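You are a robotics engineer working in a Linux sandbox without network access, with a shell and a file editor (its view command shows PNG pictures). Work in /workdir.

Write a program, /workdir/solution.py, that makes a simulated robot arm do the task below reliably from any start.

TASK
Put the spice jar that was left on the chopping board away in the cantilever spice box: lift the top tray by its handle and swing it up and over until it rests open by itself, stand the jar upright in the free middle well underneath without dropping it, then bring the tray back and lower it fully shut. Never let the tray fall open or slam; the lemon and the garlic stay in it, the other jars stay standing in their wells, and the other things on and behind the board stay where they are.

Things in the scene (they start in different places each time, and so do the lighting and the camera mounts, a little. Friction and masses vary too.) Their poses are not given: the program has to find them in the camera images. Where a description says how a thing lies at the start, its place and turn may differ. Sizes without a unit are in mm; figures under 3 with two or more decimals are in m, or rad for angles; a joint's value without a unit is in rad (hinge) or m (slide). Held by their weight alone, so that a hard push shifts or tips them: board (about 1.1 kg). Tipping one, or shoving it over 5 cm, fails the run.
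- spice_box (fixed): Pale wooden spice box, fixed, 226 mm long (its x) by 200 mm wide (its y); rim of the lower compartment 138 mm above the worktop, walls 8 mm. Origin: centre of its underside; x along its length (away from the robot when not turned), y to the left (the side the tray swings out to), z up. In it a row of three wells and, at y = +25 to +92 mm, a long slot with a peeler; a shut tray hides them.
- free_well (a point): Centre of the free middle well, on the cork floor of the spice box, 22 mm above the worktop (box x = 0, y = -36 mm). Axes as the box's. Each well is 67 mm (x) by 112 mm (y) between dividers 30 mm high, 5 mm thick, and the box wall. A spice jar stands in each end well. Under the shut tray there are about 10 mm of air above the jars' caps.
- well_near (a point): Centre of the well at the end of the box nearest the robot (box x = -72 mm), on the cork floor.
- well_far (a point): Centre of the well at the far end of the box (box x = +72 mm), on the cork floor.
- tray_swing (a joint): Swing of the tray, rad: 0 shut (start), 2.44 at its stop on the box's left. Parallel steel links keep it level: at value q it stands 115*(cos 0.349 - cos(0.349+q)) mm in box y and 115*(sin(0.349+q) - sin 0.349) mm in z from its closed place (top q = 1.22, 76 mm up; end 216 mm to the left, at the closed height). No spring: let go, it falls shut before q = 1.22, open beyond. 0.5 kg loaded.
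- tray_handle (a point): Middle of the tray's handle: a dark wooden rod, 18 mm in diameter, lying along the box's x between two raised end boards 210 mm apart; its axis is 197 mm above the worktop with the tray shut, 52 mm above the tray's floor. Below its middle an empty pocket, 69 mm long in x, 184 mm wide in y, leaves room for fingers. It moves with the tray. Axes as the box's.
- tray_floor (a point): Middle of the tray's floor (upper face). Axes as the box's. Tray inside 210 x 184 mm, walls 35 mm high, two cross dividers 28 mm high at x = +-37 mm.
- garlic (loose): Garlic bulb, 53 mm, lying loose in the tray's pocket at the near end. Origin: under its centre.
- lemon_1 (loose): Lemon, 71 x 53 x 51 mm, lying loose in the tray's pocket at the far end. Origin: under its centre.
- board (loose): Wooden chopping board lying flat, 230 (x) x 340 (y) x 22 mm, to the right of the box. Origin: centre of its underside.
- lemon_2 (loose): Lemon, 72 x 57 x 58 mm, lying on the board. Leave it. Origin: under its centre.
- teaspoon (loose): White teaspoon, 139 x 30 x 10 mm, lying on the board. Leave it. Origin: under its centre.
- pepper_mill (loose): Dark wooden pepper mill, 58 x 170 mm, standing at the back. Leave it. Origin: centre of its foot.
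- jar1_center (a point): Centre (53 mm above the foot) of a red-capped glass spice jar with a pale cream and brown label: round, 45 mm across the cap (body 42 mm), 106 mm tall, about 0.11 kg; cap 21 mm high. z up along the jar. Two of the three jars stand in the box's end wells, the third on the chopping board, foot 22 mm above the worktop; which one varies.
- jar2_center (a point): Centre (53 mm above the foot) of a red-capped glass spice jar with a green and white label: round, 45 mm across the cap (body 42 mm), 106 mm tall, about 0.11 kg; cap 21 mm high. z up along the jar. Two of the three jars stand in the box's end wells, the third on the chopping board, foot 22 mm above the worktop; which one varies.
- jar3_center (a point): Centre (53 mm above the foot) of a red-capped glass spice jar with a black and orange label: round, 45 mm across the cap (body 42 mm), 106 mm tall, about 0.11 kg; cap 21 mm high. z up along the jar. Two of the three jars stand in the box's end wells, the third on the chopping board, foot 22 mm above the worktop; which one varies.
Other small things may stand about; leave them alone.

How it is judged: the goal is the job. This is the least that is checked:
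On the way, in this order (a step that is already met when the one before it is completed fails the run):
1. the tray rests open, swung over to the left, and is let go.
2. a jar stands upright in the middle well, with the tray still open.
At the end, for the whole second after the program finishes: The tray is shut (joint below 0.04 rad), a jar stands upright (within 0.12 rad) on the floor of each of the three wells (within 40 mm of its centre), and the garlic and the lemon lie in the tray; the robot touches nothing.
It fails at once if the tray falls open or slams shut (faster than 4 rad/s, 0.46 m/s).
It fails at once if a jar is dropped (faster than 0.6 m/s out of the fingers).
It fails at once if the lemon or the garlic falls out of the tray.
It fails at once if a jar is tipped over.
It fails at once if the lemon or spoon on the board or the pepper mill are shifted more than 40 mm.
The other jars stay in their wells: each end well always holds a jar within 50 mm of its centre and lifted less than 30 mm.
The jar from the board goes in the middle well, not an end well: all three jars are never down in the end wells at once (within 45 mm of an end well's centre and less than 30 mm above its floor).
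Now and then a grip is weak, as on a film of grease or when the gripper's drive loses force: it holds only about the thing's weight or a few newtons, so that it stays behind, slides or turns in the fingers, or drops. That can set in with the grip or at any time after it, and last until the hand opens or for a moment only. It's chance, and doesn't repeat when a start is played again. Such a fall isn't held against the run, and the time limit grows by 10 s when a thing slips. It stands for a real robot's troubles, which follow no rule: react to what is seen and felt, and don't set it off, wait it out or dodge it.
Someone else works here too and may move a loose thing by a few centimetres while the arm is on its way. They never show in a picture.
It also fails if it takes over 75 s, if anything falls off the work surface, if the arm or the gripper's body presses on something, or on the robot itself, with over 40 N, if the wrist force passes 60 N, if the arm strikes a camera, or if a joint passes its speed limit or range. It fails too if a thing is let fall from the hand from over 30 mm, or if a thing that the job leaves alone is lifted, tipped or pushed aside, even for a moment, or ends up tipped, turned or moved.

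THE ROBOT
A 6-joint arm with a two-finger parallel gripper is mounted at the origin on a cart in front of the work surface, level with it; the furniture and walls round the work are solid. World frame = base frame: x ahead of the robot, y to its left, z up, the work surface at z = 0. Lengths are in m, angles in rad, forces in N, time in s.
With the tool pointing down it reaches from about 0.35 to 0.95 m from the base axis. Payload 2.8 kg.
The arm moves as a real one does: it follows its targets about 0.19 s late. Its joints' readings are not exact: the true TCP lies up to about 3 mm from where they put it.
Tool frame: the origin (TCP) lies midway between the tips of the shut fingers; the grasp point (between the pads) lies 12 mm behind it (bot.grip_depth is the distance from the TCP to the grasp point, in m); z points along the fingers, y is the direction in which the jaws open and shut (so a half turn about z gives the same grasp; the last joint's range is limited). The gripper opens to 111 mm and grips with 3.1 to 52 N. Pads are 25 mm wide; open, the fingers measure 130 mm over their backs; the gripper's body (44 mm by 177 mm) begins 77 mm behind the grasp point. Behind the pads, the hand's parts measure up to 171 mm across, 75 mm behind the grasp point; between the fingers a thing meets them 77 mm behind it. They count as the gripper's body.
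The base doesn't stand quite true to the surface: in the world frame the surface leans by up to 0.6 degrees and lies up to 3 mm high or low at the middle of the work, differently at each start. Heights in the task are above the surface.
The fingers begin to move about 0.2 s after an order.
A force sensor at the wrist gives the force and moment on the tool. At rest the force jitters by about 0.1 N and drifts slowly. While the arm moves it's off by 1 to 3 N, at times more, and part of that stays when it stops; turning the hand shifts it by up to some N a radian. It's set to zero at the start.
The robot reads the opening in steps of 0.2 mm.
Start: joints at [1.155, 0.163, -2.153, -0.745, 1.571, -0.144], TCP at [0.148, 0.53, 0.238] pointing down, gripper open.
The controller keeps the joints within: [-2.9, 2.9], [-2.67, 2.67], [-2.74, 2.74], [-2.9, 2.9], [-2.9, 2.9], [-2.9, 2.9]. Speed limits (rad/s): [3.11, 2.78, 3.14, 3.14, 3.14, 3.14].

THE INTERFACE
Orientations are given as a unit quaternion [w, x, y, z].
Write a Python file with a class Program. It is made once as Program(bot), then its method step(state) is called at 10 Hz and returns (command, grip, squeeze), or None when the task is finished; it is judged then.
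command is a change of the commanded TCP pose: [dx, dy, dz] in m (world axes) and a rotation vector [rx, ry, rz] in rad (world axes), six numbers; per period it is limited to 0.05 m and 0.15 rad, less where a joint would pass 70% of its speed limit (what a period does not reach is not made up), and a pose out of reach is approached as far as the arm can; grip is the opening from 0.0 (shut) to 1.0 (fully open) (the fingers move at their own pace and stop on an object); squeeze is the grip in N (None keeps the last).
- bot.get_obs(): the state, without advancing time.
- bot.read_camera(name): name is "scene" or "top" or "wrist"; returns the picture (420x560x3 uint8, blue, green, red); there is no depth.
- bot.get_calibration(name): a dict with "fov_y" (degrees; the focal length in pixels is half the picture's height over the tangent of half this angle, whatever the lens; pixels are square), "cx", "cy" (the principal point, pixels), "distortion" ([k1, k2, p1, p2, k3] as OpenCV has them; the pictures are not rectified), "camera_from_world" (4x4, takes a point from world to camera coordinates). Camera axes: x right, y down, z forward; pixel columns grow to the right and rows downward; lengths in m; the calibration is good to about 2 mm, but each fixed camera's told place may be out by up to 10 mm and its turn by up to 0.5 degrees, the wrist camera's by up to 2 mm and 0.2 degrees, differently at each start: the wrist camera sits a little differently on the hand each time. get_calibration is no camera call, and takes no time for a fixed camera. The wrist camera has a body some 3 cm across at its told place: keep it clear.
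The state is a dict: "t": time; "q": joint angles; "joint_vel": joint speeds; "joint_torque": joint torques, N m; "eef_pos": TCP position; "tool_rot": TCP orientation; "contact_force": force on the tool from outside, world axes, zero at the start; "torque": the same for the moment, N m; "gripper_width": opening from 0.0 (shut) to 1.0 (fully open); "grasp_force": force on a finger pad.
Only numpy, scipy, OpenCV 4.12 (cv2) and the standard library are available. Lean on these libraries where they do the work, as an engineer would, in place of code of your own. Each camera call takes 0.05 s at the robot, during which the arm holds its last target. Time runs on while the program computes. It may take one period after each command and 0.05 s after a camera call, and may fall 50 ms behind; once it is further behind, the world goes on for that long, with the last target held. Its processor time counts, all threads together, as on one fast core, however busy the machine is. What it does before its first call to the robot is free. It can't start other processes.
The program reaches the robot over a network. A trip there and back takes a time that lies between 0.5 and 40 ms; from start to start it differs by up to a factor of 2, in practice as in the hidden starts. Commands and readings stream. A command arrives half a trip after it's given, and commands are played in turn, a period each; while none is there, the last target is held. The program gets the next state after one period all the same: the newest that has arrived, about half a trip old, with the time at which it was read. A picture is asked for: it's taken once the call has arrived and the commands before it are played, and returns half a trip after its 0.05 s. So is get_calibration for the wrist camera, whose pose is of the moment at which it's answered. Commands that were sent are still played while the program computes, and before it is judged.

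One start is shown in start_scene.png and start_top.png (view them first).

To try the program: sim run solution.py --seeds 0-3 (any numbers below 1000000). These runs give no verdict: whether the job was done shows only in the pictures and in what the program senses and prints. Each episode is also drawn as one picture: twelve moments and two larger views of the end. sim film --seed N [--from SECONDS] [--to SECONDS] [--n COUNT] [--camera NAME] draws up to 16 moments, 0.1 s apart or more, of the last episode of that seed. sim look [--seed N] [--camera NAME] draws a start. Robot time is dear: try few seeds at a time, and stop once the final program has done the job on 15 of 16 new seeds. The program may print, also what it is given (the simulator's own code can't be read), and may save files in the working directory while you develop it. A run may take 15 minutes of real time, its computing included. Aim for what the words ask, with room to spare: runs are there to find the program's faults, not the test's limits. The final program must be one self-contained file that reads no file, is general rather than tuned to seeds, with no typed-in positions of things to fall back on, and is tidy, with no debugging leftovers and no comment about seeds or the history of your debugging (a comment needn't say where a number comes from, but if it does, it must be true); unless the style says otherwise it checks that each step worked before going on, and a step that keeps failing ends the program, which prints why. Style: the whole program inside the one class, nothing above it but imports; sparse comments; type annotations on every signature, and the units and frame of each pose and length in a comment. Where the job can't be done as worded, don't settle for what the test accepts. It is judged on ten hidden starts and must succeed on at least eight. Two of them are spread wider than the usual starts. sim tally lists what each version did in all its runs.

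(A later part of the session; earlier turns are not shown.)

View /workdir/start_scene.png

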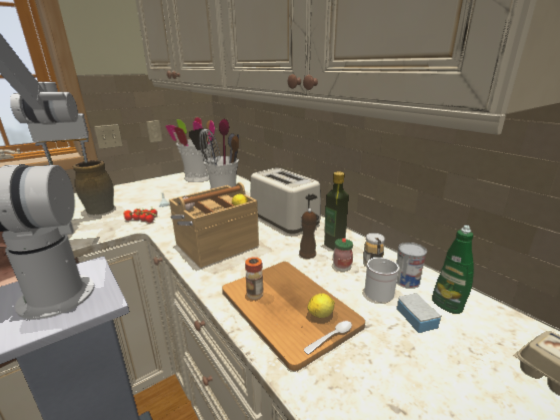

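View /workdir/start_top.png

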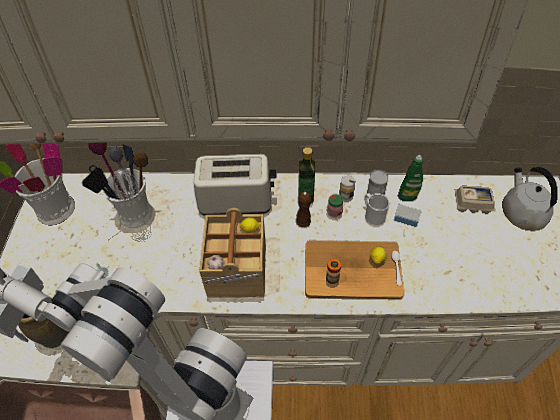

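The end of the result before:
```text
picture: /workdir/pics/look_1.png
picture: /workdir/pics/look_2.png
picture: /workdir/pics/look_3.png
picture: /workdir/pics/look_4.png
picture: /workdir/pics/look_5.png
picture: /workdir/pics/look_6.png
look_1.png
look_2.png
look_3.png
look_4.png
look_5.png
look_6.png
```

```bash
cd /workdir; python3 -c "
import cv2,numpy as np
I=[cv2.imread(f'pics/look_{i}.png') for i in range(1,7)]
print([i.shape for i in I])
I=[cv2.resize(i,(840,630)) for i in I]
cv2.imwrite('dev/a.png',np.vstack([np.hstack(I[0:2]),np.hstack(I[2:4]),np.hstack(I[4:6])]))"
```

View /workdir/dev/a.png

```text
[(420, 560, 3), (420, 560, 3), (420, 560, 3), (420, 560, 3), (420, 560, 3), (420, 560, 3)]
```

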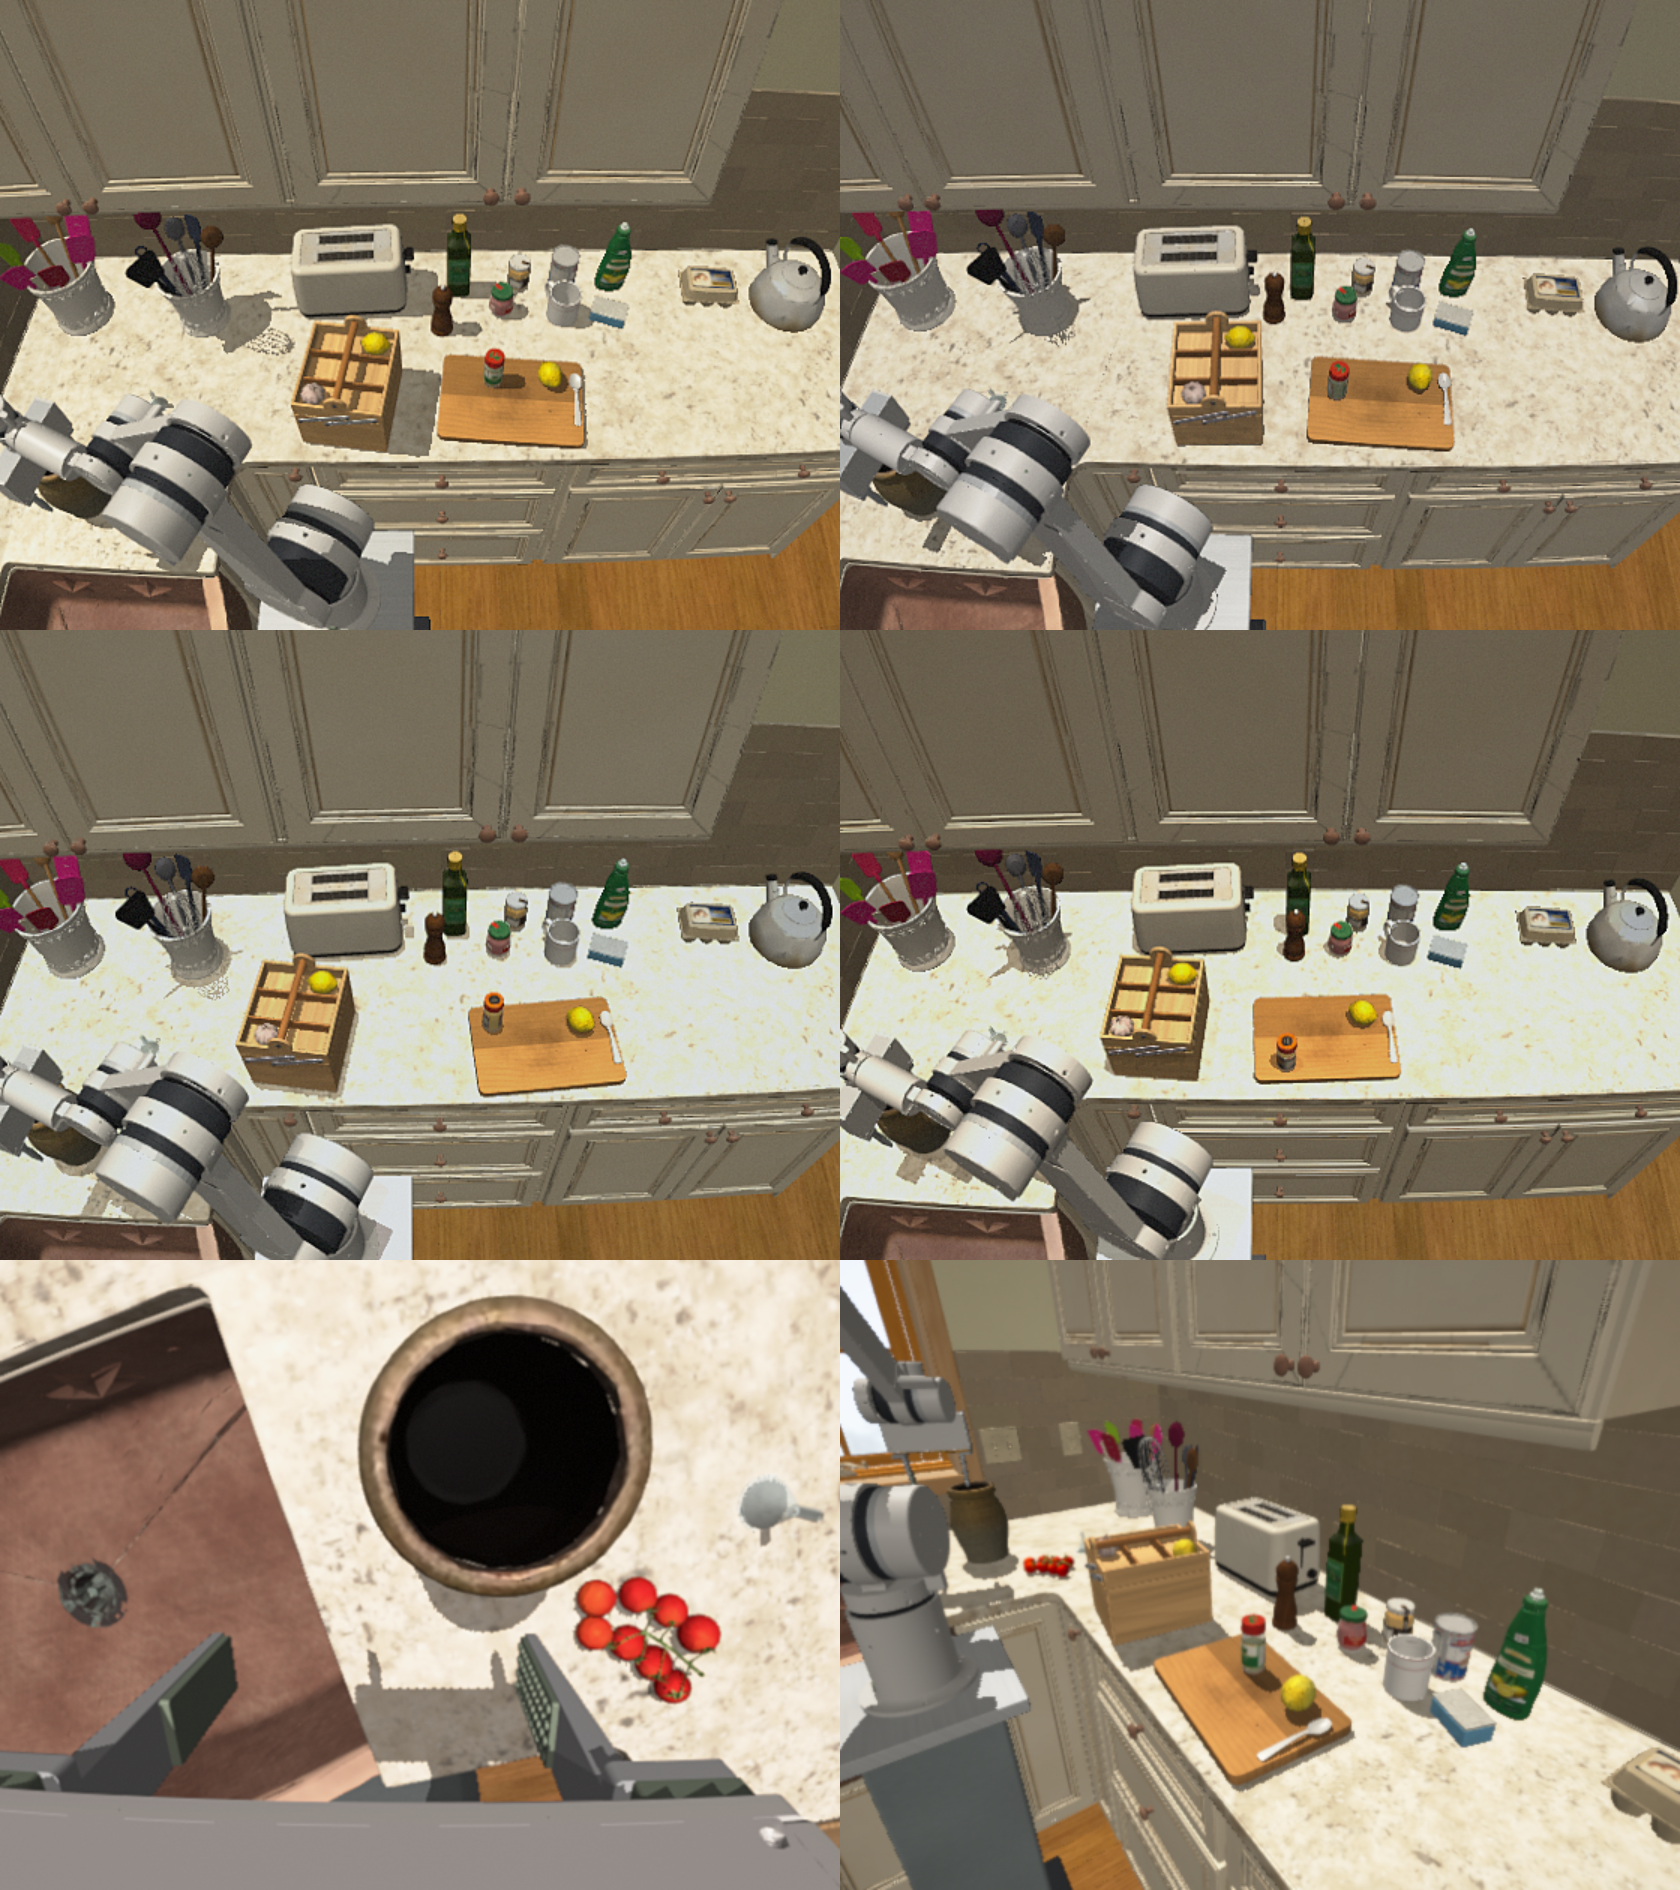

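```bash
cd /workdir; cat > dev/g.py <<'E'
import cv2,numpy as np,pickle,glob
def K(c):
    f=210/np.tan(np.radians(c['fov_y'])/2); return np.array([[f,0,c['cx']],[0,f,c['cy']],[0,0,1]])
def ray(c,uv):
    p=cv2.undistortPoints(np.array([[uv]],float),K(c),c['distortion']).ravel()
    T=np.linalg.inv(c['camera_from_world']); d=T[:3,:3]@np.r_[p,1]; return T[:3,3],d/np.linalg.norm(d)
def plane(c,uv,z):
    o,d=ray(c,uv); return o+d*(z-o[2])/d[2]
def tri(*R):
    A=sum(np.eye(3)-np.outer(d,d) for o,d in R); b=sum((np.eye(3)-np.outer(d,d))@o for o,d in R); return np.linalg.solve(A,b)
E
cd dev; python3 -c "
from g import *
d=pickle.load(open(sorted(glob.glob('start_*'))[0],'rb'))
cv2.imwrite('a.png',np.vstack([cv2.resize(d[n][0],None,fx=2.5,fy=2.5,interpolation=cv2.INTER_CUBIC) for n in ['scene','top']]))
s,t=d['scene'][1],d['top'][1]
print(tri(ray(s,(294,82)),ray(t,(328,135))))
print(plane(t,(235,240),.197),plane(t,(333,262),.128),plane(t,(300,312),0),plane(t,(300,175),0))
"
```

View /workdir/dev/a.png

```text
[ 0.59384318 -0.32211352  0.52355996]
[ 0.4487332  -0.03069966  0.197     ] [ 0.40238288 -0.34497837  0.128     ] [ 0.28585927 -0.23591831  0.        ] [ 0.88372517 -0.25046824  0.        ]
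```

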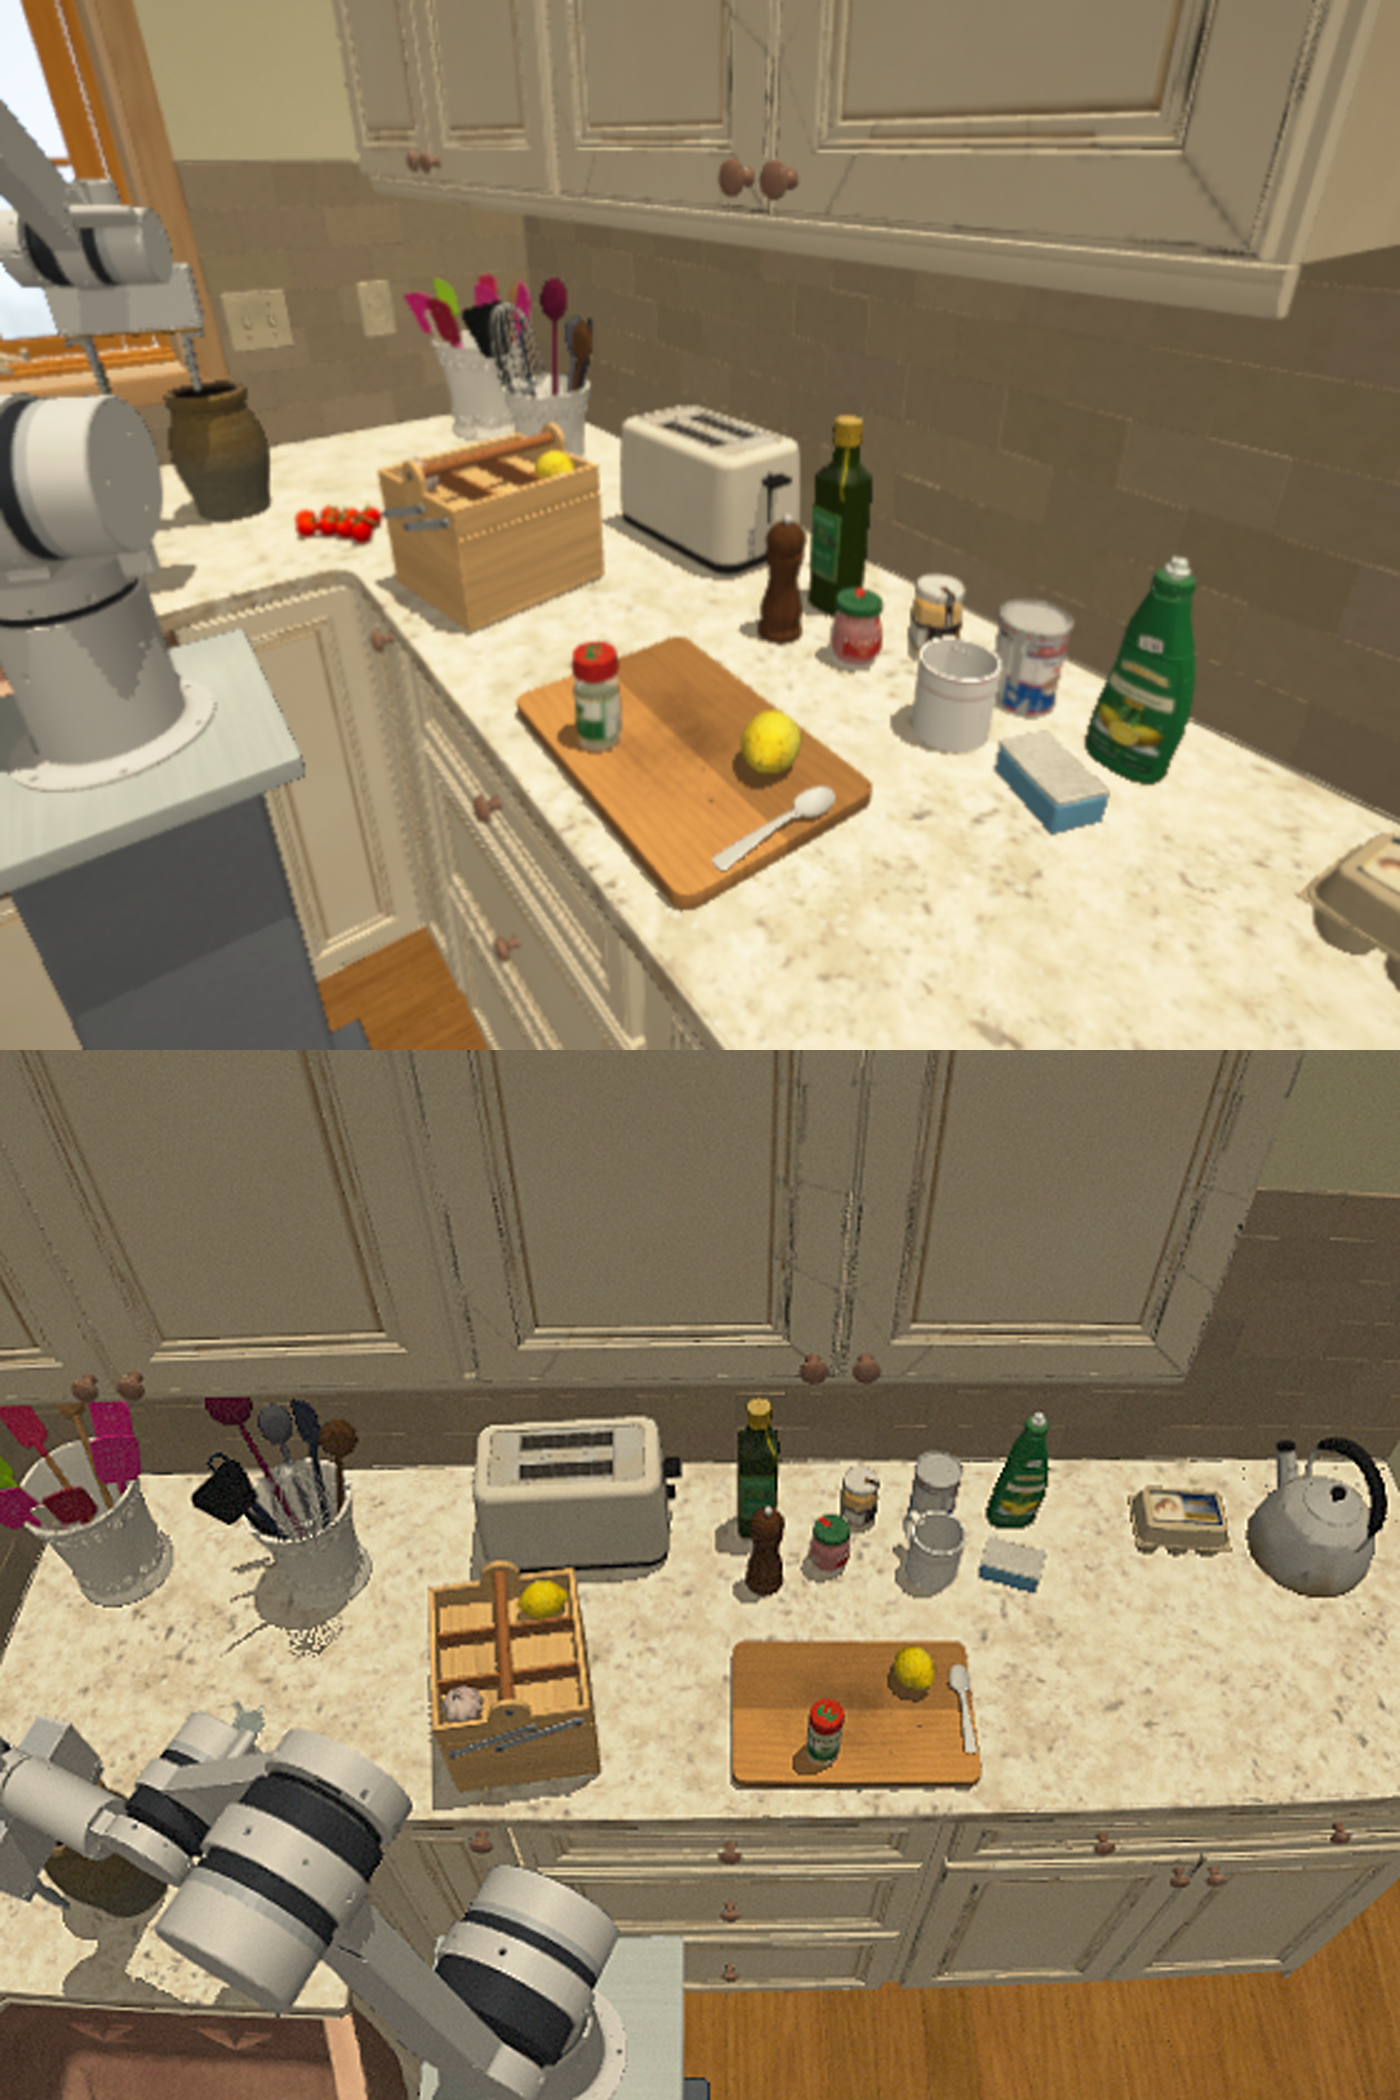

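```bash
cd /workdir; cat > dev/p1.py <<'E'
import numpy as np, cv2, pickle, time
from scipy.spatial.transform import Rotation as R
class Program:
    def __init__(s, bot):
        s.bot=bot; s.st=bot.get_obs(); s.p=s.st['eef_pos'].copy(); s.r=R.from_quat(np.roll(s.st['tool_rot'],-1))
        s.g=s.run(); s.d={}; s.log=[]; s.grip=1.0
    def step(s,st):
        s.st=st; s.log.append((st,s.p.copy())); return next(s.g,None)
    def mv(s,p,yaw,T):
        p0=s.p.copy(); r1=R.from_euler('z',yaw)*R.from_euler('x',np.pi); rv=(r1*s.r.inv()).as_rotvec(); n=int(T*10); u0=0
        for i in range(1,n+1):
            u=i/n; u=u*u*(3-2*u); d=(np.array(p)-p0)*(u-u0); s.p=s.p+d
            yield np.r_[d,rv*(u-u0)],s.grip,20
            u0=u
        s.r=r1
    def wait(s,n):
        for i in range(n): yield np.zeros(6),s.grip,20
    def snap(s,k,n='wrist'):
        s.d[k]=(s.bot.read_camera(n),s.bot.get_calibration(n),s.bot.get_obs())
    def run(s):
        s.snap('top','top'); s.snap('scene','scene')
        yield from s.mv([.17,.51,.33],1.2,.8)
        yield from s.mv([.36,.27,.34],.5,1.5)
        yield from s.mv([.40,0,.33],0,1.3)
        yield from s.wait(6); s.snap('w1'); s.snap('top1','top'); s.snap('scene1','scene')
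        yield from s.mv([.44,0,.27],0,.8)
        yield from s.wait(6); s.snap('w2')
        s.grip=0.0
        yield from s.wait(12); s.snap('w3'); s.grip=1.
        yield from s.mv([.42,-.33,.24],0,1.8)
        yield from s.wait(6); s.snap('w4')
        s.d['log']=s.log
        pickle.dump(s.d,open('dev/v_%d.pkl'%int(time.time()*1000),'wb'))
E
sim run dev/p1.py --seeds 0-3; cd dev;  python3 -c "
from g import *
D=[pickle.load(open(f,'rb')) for f in sorted(glob.glob('v_*'))]
cv2.imwrite('a.png',np.vstack([np.hstack([d[n][0] for n in ['w1','w3','w4']]) for d in D]))
np.set_printoptions(precision=4,suppress=True,linewidth=200)
for st,p in D[0]['log']: print(round(st['t'],3),p,st['eef_pos']-p,st['contact_force'].round(1),st['q'].round(2),round(st['gripper_width'],3),round(st['grasp_force'],1))
"
```

View /workdir/dev/a.png

```text
seed 0: ran (10.91 s)
  peaks (forces smoothed over 0.04 s; joint_speed as a share of its limit): {'wrist_N': 0.87, 'joint_speed': 0.25}
seed 1: ran (10.92 s)
  peaks (forces smoothed over 0.04 s; joint_speed as a share of its limit): {'wrist_N': 0.87, 'joint_speed': 0.25}
seed 2: ran (10.92 s)
  peaks (forces smoothed over 0.04 s; joint_speed as a share of its limit): {'wrist_N': 1.0, 'joint_speed': 0.25}
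seed 3: ran (10.92 s)
  peaks (forces smoothed over 0.04 s; joint_speed as a share of its limit): {'wrist_N': 1.01, 'joint_speed': 0.25}
seed 0 drawn, picture: /workdir/pics/film_6_0.png
seed 1 drawn, picture: /workdir/pics/film_6_1.png
seed 2 drawn, picture: /workdir/pics/film_6_2.png
seed 3 drawn, picture: /workdir/pics/film_6_3.png
4 run
0.0 [0.1475 0.5294 0.2378] [0. 0. 0.] [0. 0. 0.] [ 1.15  0.16 -2.15 -0.74  1.57 -0.14] 1.0 0.0
0.2 [0.1484 0.5286 0.2418] [-0.001   0.0008 -0.004 ] [ 0.  -0.2  0.1] [ 1.15  0.16 -2.15 -0.74  1.57 -0.14] 1.0 0.0
0.3 [0.151  0.5264 0.2522] [-0.0038  0.0024 -0.0145] [-0.3  0.7 -0.9] [ 1.15  0.16 -2.15 -0.74  1.57 -0.14] 1.0 0.0
0.4 [0.1546 0.5233 0.267 ] [-0.0077  0.0032 -0.0255] [-0.5  0.2 -1.6] [ 1.15  0.15 -2.15 -0.72  1.57 -0.14] 1.0 0.0
0.5 [0.1587 0.5197 0.2839] [-0.0087  0.0055 -0.0297] [-1.2 -1.7  0. ] [ 1.15  0.13 -2.13 -0.68  1.57 -0.14] 1.0 0.0
0.6 [0.1629 0.5161 0.3008] [-0.009   0.0065 -0.0309] [-0.6  1.3  0.5] [ 1.14  0.09 -2.12 -0.64  1.57 -0.13] 1.0 0.0
0.7 [0.1665 0.513  0.3156] [-0.0086  0.0065 -0.029 ] [0.4 0.7 0. ] [ 1.13  0.06 -2.09 -0.58  1.57 -0.12] 1.0 0.0
0.8 [0.169  0.5108 0.326 ] [-0.0072  0.0057 -0.0232] [-0.4  0.6 -1.9] [ 1.12  0.03 -2.07 -0.54  1.57 -0.11] 1.0 0.0
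0.9 [0.17 0.51 0.33] [-0.0049  0.0039 -0.0136] [ 0.5  1.3 -0.8] [ 1.11  0.01 -2.05 -0.5   1.57 -0.11] 1.0 0.0
1.0 [0.1724 0.5069 0.3301] [-0.005   0.005  -0.0049] [-0.1  0.4 -0.3] [ 1.11 -0.   -2.04 -0.47  1.57 -0.1 ] 1.0 0.0
1.1 [0.1792 0.4983 0.3305] [-0.0093  0.011  -0.0021] [-0.   0.2 -0.8] [ 1.1  -0.01 -2.03 -0.46  1.57 -0.1 ] 1.0 0.0
1.2 [0.1898 0.485  0.331 ] [-0.0142  0.0205  0.0004] [-0.6  0.3 -0.8] [ 1.09 -0.02 -2.03 -0.45  1.57 -0.09] 1.0 0.0
1.3 [0.2033 0.4679 0.3318] [-0.019   0.0285  0.0016] [-0.5 -0.2 -0.2] [ 1.07 -0.03 -2.05 -0.45  1.57 -0.09] 1.0 0.0
1.4 [0.2193 0.4478 0.3326] [-0.024   0.0336  0.0006] [-0.1 -0.4 -0.8] [ 1.03 -0.06 -2.07 -0.44  1.57 -0.08] 1.0 0.0
1.5 [0.2369 0.4255 0.3335] [-0.0276  0.0384  0.001 ] [-1.5  0.5 -2.2] [ 0.99 -0.09 -2.09 -0.44  1.57 -0.07] 1.0 0.0
1.6 [0.2555 0.402  0.3345] [-0.03    0.0418  0.0012] [-1.3 -1.1  2.6] [ 0.94 -0.12 -2.11 -0.43  1.57 -0.06] 1.0 0.0
1.7 [0.2745 0.378  0.3355] [-0.0313  0.0437  0.0014] [1.  0.3 2.2] [ 0.88 -0.15 -2.13 -0.42  1.57 -0.05] 1.0 0.0
1.8 [0.2931 0.3545 0.3365] [-0.0314  0.044   0.0017] [ 0.4 -0.9 -0.4] [ 0.82 -0.18 -2.15 -0.41  1.57 -0.05] 1.0 0.0
1.9 [0.3107 0.3322 0.3374] [-0.0303  0.0427  0.002 ] [ 0.3 -1.6 -2.8] [ 0.76 -0.2  -2.17 -0.4   1.57 -0.04] 1.0 0.0
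2.0 [0.3267 0.3121 0.3382] [-0.0281  0.0399  0.0022] [-0.7  0.7  1.1] [ 0.69 -0.22 -2.18 -0.4   1.57 -0.04] 1.0 0.0
2.1 [0.3402 0.295  0.339 ] [-0.0247  0.0354  0.0025] [-1.9 -0.5  0.5] [ 0.63 -0.23 -2.19 -0.39  1.57 -0.04] 1.0 0.0
2.2 [0.3508 0.2817 0.3395] [-0.0202  0.0294  0.0027] [ 0.3  0.3 -0.5] [ 0.58 -0.24 -2.19 -0.38  1.57 -0.04] 1.0 0.0
2.3 [0.3576 0.2731 0.3399] [-0.0144  0.0217  0.0028] [ 2.1 -1.1 -0.4] [ 0.53 -0.25 -2.19 -0.38  1.57 -0.03] 1.0 0.0
2.4 [0.36 0.27 0.34] [-0.0074  0.0125  0.003 ] [ 0.  -1.3  2.1] [ 0.5  -0.25 -2.19 -0.38  1.57 -0.03] 1.0 0.0
2.5 [0.3607 0.2655 0.3398] [-0.0027  0.0095  0.0029] [-0.  -1.2 -0.1] [ 0.48 -0.25 -2.19 -0.38  1.57 -0.03] 1.0 0.0
2.6 [0.3625 0.2528 0.3394] [-0.0026  0.0167  0.0017] [ 0.1  0.4 -1.4] [ 0.47 -0.25 -2.2  -0.38  1.57 -0.03] 1.0 0.0
2.7 [0.3654 0.2335 0.3386] [-0.0041  0.0275  0.0011] [ 0.6  0.9 -1.9] [ 0.45 -0.26 -2.2  -0.37  1.57 -0.03] 1.0 0.0
2.8 [0.369  0.209  0.3377] [-0.0054  0.0376  0.0016] [ 0.2 -0.4 -1. ] [ 0.41 -0.28 -2.22 -0.37  1.57 -0.04] 1.0 0.0
2.9 [0.3732 0.1809 0.3367] [-0.0063  0.0458  0.0024] [-1.6  0.6 -2.4] [ 0.37 -0.3  -2.23 -0.36  1.57 -0.05] 1.0 0.0
3.0 [0.3777 0.1505 0.3356] [-0.0069  0.0516  0.003 ] [-0.8  0.2 -1.2] [ 0.31 -0.33 -2.25 -0.36  1.57 -0.06] 1.0 0.0
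3.1 [0.3823 0.1195 0.3344] [-0.0071  0.0548  0.0034] [-3.6 -0.1 -1.2] [ 0.24 -0.35 -2.27 -0.35  1.57 -0.08] 1.0 0.0
3.2 [0.3868 0.0891 0.3333] [-0.0069  0.0554  0.0038] [-0.7 -0.7 -0.8] [ 0.17 -0.37 -2.28 -0.34  1.57 -0.1 ] 1.0 0.0
3.3 [0.391  0.061  0.3323] [-0.0065  0.0533  0.004 ] [ 0.8 -0.7 -0.6] [ 0.09 -0.39 -2.3  -0.34  1.57 -0.12] 1.0 0.0
3.4 [0.3946 0.0365 0.3314] [-0.0058  0.0484  0.0039] [-1.1 -0.9 -0.9] [ 0.01 -0.4  -2.3  -0.34  1.57 -0.14] 1.0 0.0
3.5 [0.3975 0.0172 0.3306] [-0.0053  0.0409  0.0031] [-0.9 -1.2 -0.1] [-0.05 -0.4  -2.31 -0.34  1.57 -0.16] 1.0 0.0
3.6 [0.3993 0.0045 0.3302] [-0.0049  0.0308  0.0028] [-1.  -0.5  0.5] [-0.11 -0.4  -2.31 -0.34  1.57 -0.17] 1.0 0.0
3.7 [ 0.4  -0.    0.33] [-0.0045  0.0181  0.0029] [ 0.9 -0.5 -0.1] [-0.16 -0.4  -2.31 -0.34  1.57 -0.18] 1.0 0.0
3.8 [ 0.4  -0.    0.33] [-0.0033  0.0074  0.0026] [ 0.5  0.3 -0.5] [-0.18 -0.4  -2.31 -0.34  1.57 -0.19] 1.0 0.0
3.9 [ 0.4  -0.    0.33] [-0.002   0.0029  0.0015] [ 0.2 -0.3 -0. ] [-0.19 -0.39 -2.31 -0.35  1.57 -0.2 ] 1.0 0.0
4.0 [ 0.4  -0.    0.33] [-0.0012  0.0016  0.0004] [ 0.2 -0.3 -0.1] [-0.2  -0.39 -2.31 -0.35  1.57 -0.2 ] 1.0 0.0
4.1 [ 0.4  -0.    0.33] [-0.0009  0.0013 -0.0001] [-0.2  0.  -0.1] [-0.2  -0.39 -2.31 -0.35  1.57 -0.2 ] 1.0 0.0
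4.2 [ 0.4  -0.    0.33] [-0.0006  0.0011 -0.0001] [ 0.3 -0.1 -0.1] [-0.2  -0.39 -2.31 -0.35  1.57 -0.2 ] 1.0 0.0
4.3 [ 0.4  -0.    0.33] [-0.0005  0.0009 -0.0001] [-0.  0.  0.] [-0.2  -0.39 -2.31 -0.35  1.57 -0.2 ] 1.0 0.0
4.558 [ 0.4017 -0.      0.3274] [-0.0019  0.0005  0.0025] [-0.5  0.1 -0.4] [-0.2  -0.39 -2.31 -0.35  1.57 -0.2 ] 1.0 0.0
4.658 [ 0.4062 -0.      0.3206] [-0.0047  0.0002  0.0095] [-0.3  0.2  0.1] [-0.2  -0.38 -2.31 -0.36  1.57 -0.2 ] 1.0 0.0
4.758 [ 0.4127 -0.      0.311 ] [-0.0069 -0.0006  0.0174] [-0.3  0.3 -0.1] [-0.2  -0.37 -2.31 -0.38  1.57 -0.2 ] 1.0 0.0
4.858 [ 0.42 -0.    0.3 ] [-0.0098 -0.0015  0.0205] [-0.1  0.8 -1.2] [-0.2  -0.34 -2.32 -0.41  1.57 -0.2 ] 1.0 0.0
4.958 [ 0.4273 -0.      0.289 ] [-0.011  -0.0028  0.0214] [-0.4  0.1 -0.6] [-0.2  -0.31 -2.33 -0.46  1.57 -0.19] 1.0 0.0
5.058 [ 0.4337 -0.      0.2794] [-0.0104 -0.0036  0.0202] [ 0.7 -0.6  0. ] [-0.2  -0.27 -2.34 -0.5   1.57 -0.19] 1.0 0.0
5.158 [ 0.4383 -0.      0.2726] [-0.0084 -0.0037  0.0163] [ 0.8 -1.  -0.4] [-0.19 -0.24 -2.35 -0.55  1.57 -0.19] 1.0 0.0
5.258 [0.44 0.   0.27] [-0.0048 -0.0037  0.0096] [ 1.2 -1.3 -0.2] [-0.19 -0.2  -2.36 -0.59  1.57 -0.19] 1.0 0.0
5.358 [0.44 0.   0.27] [-0.0016 -0.0032  0.0033] [ 0.8 -0.2 -0.1] [-0.19 -0.18 -2.36 -0.61  1.57 -0.18] 1.0 0.0
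5.458 [0.44 0.   0.27] [-0.0003 -0.0019  0.0011] [ 0.1 -0.3 -0.3] [-0.19 -0.17 -2.37 -0.62  1.57 -0.18] 1.0 0.0
5.558 [0.44 0.   0.27] [ 0.0003 -0.0009  0.0014] [ 0.5 -0.3 -0.5] [-0.18 -0.17 -2.37 -0.63  1.57 -0.18] 1.0 0.0
5.658 [0.44 0.   0.27] [ 0.0004 -0.0002  0.0014] [ 0.  -0.4 -0.3] [-0.18 -0.17 -2.37 -0.63  1.57 -0.18] 1.0 0.0
5.758 [0.44 0.   0.27] [0.0004 0.0001 0.0014] [ 0.4 -0.2 -0.1] [-0.18 -0.17 -2.37 -0.63  1.57 -0.18] 1.0 0.0
5.858 [0.44 0.   0.27] [0.0003 0.0003 0.0013] [ 0.3 -0.4 -0.3] [-0.18 -0.17 -2.37 -0.63  1.57 -0.18] 1.0 0.0
6.008 [0.44 0.   0.27] [0.0003 0.0004 0.0013] [ 0.1 -0.3 -0.4] [-0.18 -0.17 -2.37 -0.63  1.57 -0.18] 1.0 0.0
6.108 [0.44 0.   0.27] [0.0003 0.0004 0.0013] [ 0.1 -0.3 -0. ] [-0.18 -0.17 -2.37 -0.63  1.57 -0.18] 1.0 0.0
6.208 [0.44 0.   0.27] [0.0002 0.0004 0.0008] [ 0.1 -0.7  0.1] [-0.18 -0.17 -2.37 -0.63  1.57 -0.18] 0.932 0.0
6.308 [0.44 0.   0.27] [0.0002 0.0004 0.0005] [ 0.1 -0.2 -0. ] [-0.18 -0.17 -2.37 -0.63  1.57 -0.18] 0.827 0.0
6.408 [0.44 0.   0.27] [0.0002 0.0004 0.0005] [ 0.5 -0.1 -0.2] [-0.18 -0.17 -2.37 -0.63  1.57 -0.18] 0.715 0.0
6.508 [0.44 0.   0.27] [0.0002 0.0004 0.0005] [ 0.3 -0.3  0.1] [-0.18 -0.17 -2.37 -0.63  1.57 -0.18] 0.605 0.0
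6.608 [0.44 0.   0.27] [0.0002 0.0004 0.0005] [ 0.1 -0.3 -0.3] [-0.18 -0.17 -2.37 -0.63  1.57 -0.18] 0.494 0.0
6.708 [0.44 0.   0.27] [0.0002 0.0004 0.0005] [ 0.3 -0.4 -0.3] [-0.18 -0.17 -2.37 -0.63  1.57 -0.18] 0.382 0.0
6.808 [0.44 0.   0.27] [0.0002 0.0004 0.0005] [ 0.3 -0.   0.1] [-0.18 -0.17 -2.37 -0.63  1.57 -0.18] 0.273 0.0
6.908 [0.44 0.   0.27] [0.0002 0.0004 0.0005] [ 0.2 -0.4  0.1] [-0.18 -0.17 -2.37 -0.63  1.57 -0.18] 0.161 0.0
7.008 [0.44 0.   0.27] [0.0002 0.0004 0.0005] [ 0.2 -0.3 -0.2] [-0.18 -0.17 -2.37 -0.63  1.57 -0.18] 0.05 0.0
7.108 [0.44 0.   0.27] [0.0002 0.0004 0.0005] [ 0.2 -0.2 -0.1] [-0.18 -0.17 -2.37 -0.63  1.57 -0.18] 0.006 0.0
7.258 [ 0.4398 -0.0029  0.2697] [0.0004 0.0033 0.0007] [ 0.3 -0.3 -0.3] [-0.18 -0.17 -2.37 -0.63  1.57 -0.18] 0.004 0.0
7.358 [ 0.4393 -0.0113  0.269 ] [0.0009 0.0117 0.0015] [ 0.3 -0.1  0.1] [-0.18 -0.17 -2.37 -0.63  1.57 -0.18] 0.004 0.0
7.458 [ 0.4385 -0.0244  0.2678] [0.0012 0.0215 0.002 ] [-0.4  0.6 -0.3] [-0.19 -0.17 -2.37 -0.63  1.57 -0.19] 0.072 0.0
7.558 [ 0.4375 -0.0416  0.2662] [0.0019 0.0286 0.0031] [ 1.  -0.4 -0.6] [-0.21 -0.17 -2.37 -0.63  1.57 -0.22] 0.179 0.0
7.658 [ 0.4362 -0.0622  0.2643] [0.0025 0.0341 0.0037] [-1.1 -0.8 -0.6] [-0.25 -0.17 -2.37 -0.64  1.57 -0.25] 0.289 0.0
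7.758 [ 0.4348 -0.0856  0.2622] [0.003  0.0394 0.0043] [-1.  -0.2 -0.2] [-0.29 -0.16 -2.38 -0.65  1.57 -0.29] 0.398 0.0
7.858 [ 0.4333 -0.1109  0.2599] [0.0034 0.0439 0.0047] [-1.1 -1.7  0.2] [-0.33 -0.15 -2.38 -0.65  1.57 -0.34] 0.51 0.0
7.958 [ 0.4317 -0.1376  0.2575] [0.0028 0.0476 0.0041] [-0.7  0.   1. ] [-0.38 -0.14 -2.38 -0.66  1.57 -0.39] 0.621 0.0
8.058 [ 0.43  -0.165  0.255] [0.0009 0.0507 0.0016] [ 0.5 -0.4 -0.8] [-0.44 -0.12 -2.38 -0.68  1.57 -0.44] 0.731 0.0
8.158 [ 0.4283 -0.1924  0.2525] [0.0002 0.0522 0.0007] [-1.  -0.8 -0.2] [-0.49 -0.1  -2.37 -0.69  1.57 -0.49] 0.842 0.0
8.258 [ 0.4267 -0.2191  0.2501] [0.0005 0.052  0.0009] [-2.6  1.5  0.2] [-0.55 -0.08 -2.36 -0.7   1.57 -0.55] 0.954 0.0
8.358 [ 0.4252 -0.2444  0.2478] [0.0005 0.0505 0.0007] [ 1.1 -0.3  0.3] [-0.6  -0.05 -2.34 -0.71  1.57 -0.6 ] 0.994 0.0
8.458 [ 0.4238 -0.2678  0.2457] [0.0003 0.0479 0.0004] [ 0.5 -0.2  0.3] [-0.64 -0.02 -2.32 -0.72  1.57 -0.65] 1.0 0.0
8.558 [ 0.4225 -0.2884  0.2438] [-0.      0.0439 -0.0001] [ 1.7 -0.5 -0.6] [-0.69  0.01 -2.3  -0.73  1.57 -0.69] 1.0 0.0
8.658 [ 0.4215 -0.3056  0.2422] [-0.0004  0.0387 -0.0009] [-0.1  0.8 -0. ] [-0.72  0.04 -2.27 -0.74  1.57 -0.72] 1.0 0.0
8.758 [ 0.4207 -0.3187  0.241 ] [-0.0009  0.0323 -0.0016] [-0.3  0.1 -0.8] [-0.76  0.07 -2.25 -0.74  1.57 -0.76] 1.0 0.0
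8.858 [ 0.4202 -0.3271  0.2403] [-0.0005  0.0233 -0.0011] [-0.4 -0.5 -1. ] [-0.78  0.09 -2.23 -0.75  1.57 -0.78] 1.0 0.0
8.958 [ 0.42 -0.33  0.24] [-0.0003  0.0133 -0.0006] [ 1.5 -0.8 -0.5] [-0.8   0.11 -2.21 -0.75  1.57 -0.8 ] 1.0 0.0
9.058 [ 0.42 -0.33  0.24] [-0.0004  0.0057 -0.0005] [ 0.3  0.3 -0.8] [-0.81  0.12 -2.2  -0.75  1.57 -0.81] 1.0 0.0
9.158 [ 0.42 -0.33  0.24] [-0.0003  0.0024 -0.0001] [ 0.2 -0.4 -0.2] [-0.81  0.12 -2.2  -0.75  1.57 -0.81] 1.0 0.0
9.258 [ 0.42 -0.33  0.24] [-0.0001  0.0013  0.0006] [-0.4 -0.1 -0.1] [-0.81  0.12 -2.2  -0.75  1.57 -0.81] 1.0 0.0
9.358 [ 0.42 -0.33  0.24] [0.0001 0.0009 0.001 ] [-0.4 -0.2 -0.2] [-0.81  0.12 -2.19 -0.75  1.57 -0.81] 1.0 0.0
9.458 [ 0.42 -0.33  0.24] [0.0003 0.0008 0.0012] [-0.4 -0.2 -0.3] [-0.81  0.12 -2.19 -0.75  1.57 -0.81] 1.0 0.0
9.558 [ 0.42 -0.33  0.24] [0.0003 0.0006 0.001 ] [-0.2 -0.6  0.1] [-0.81  0.12 -2.19 -0.75  1.57 -0.81] 1.0 0.0
```

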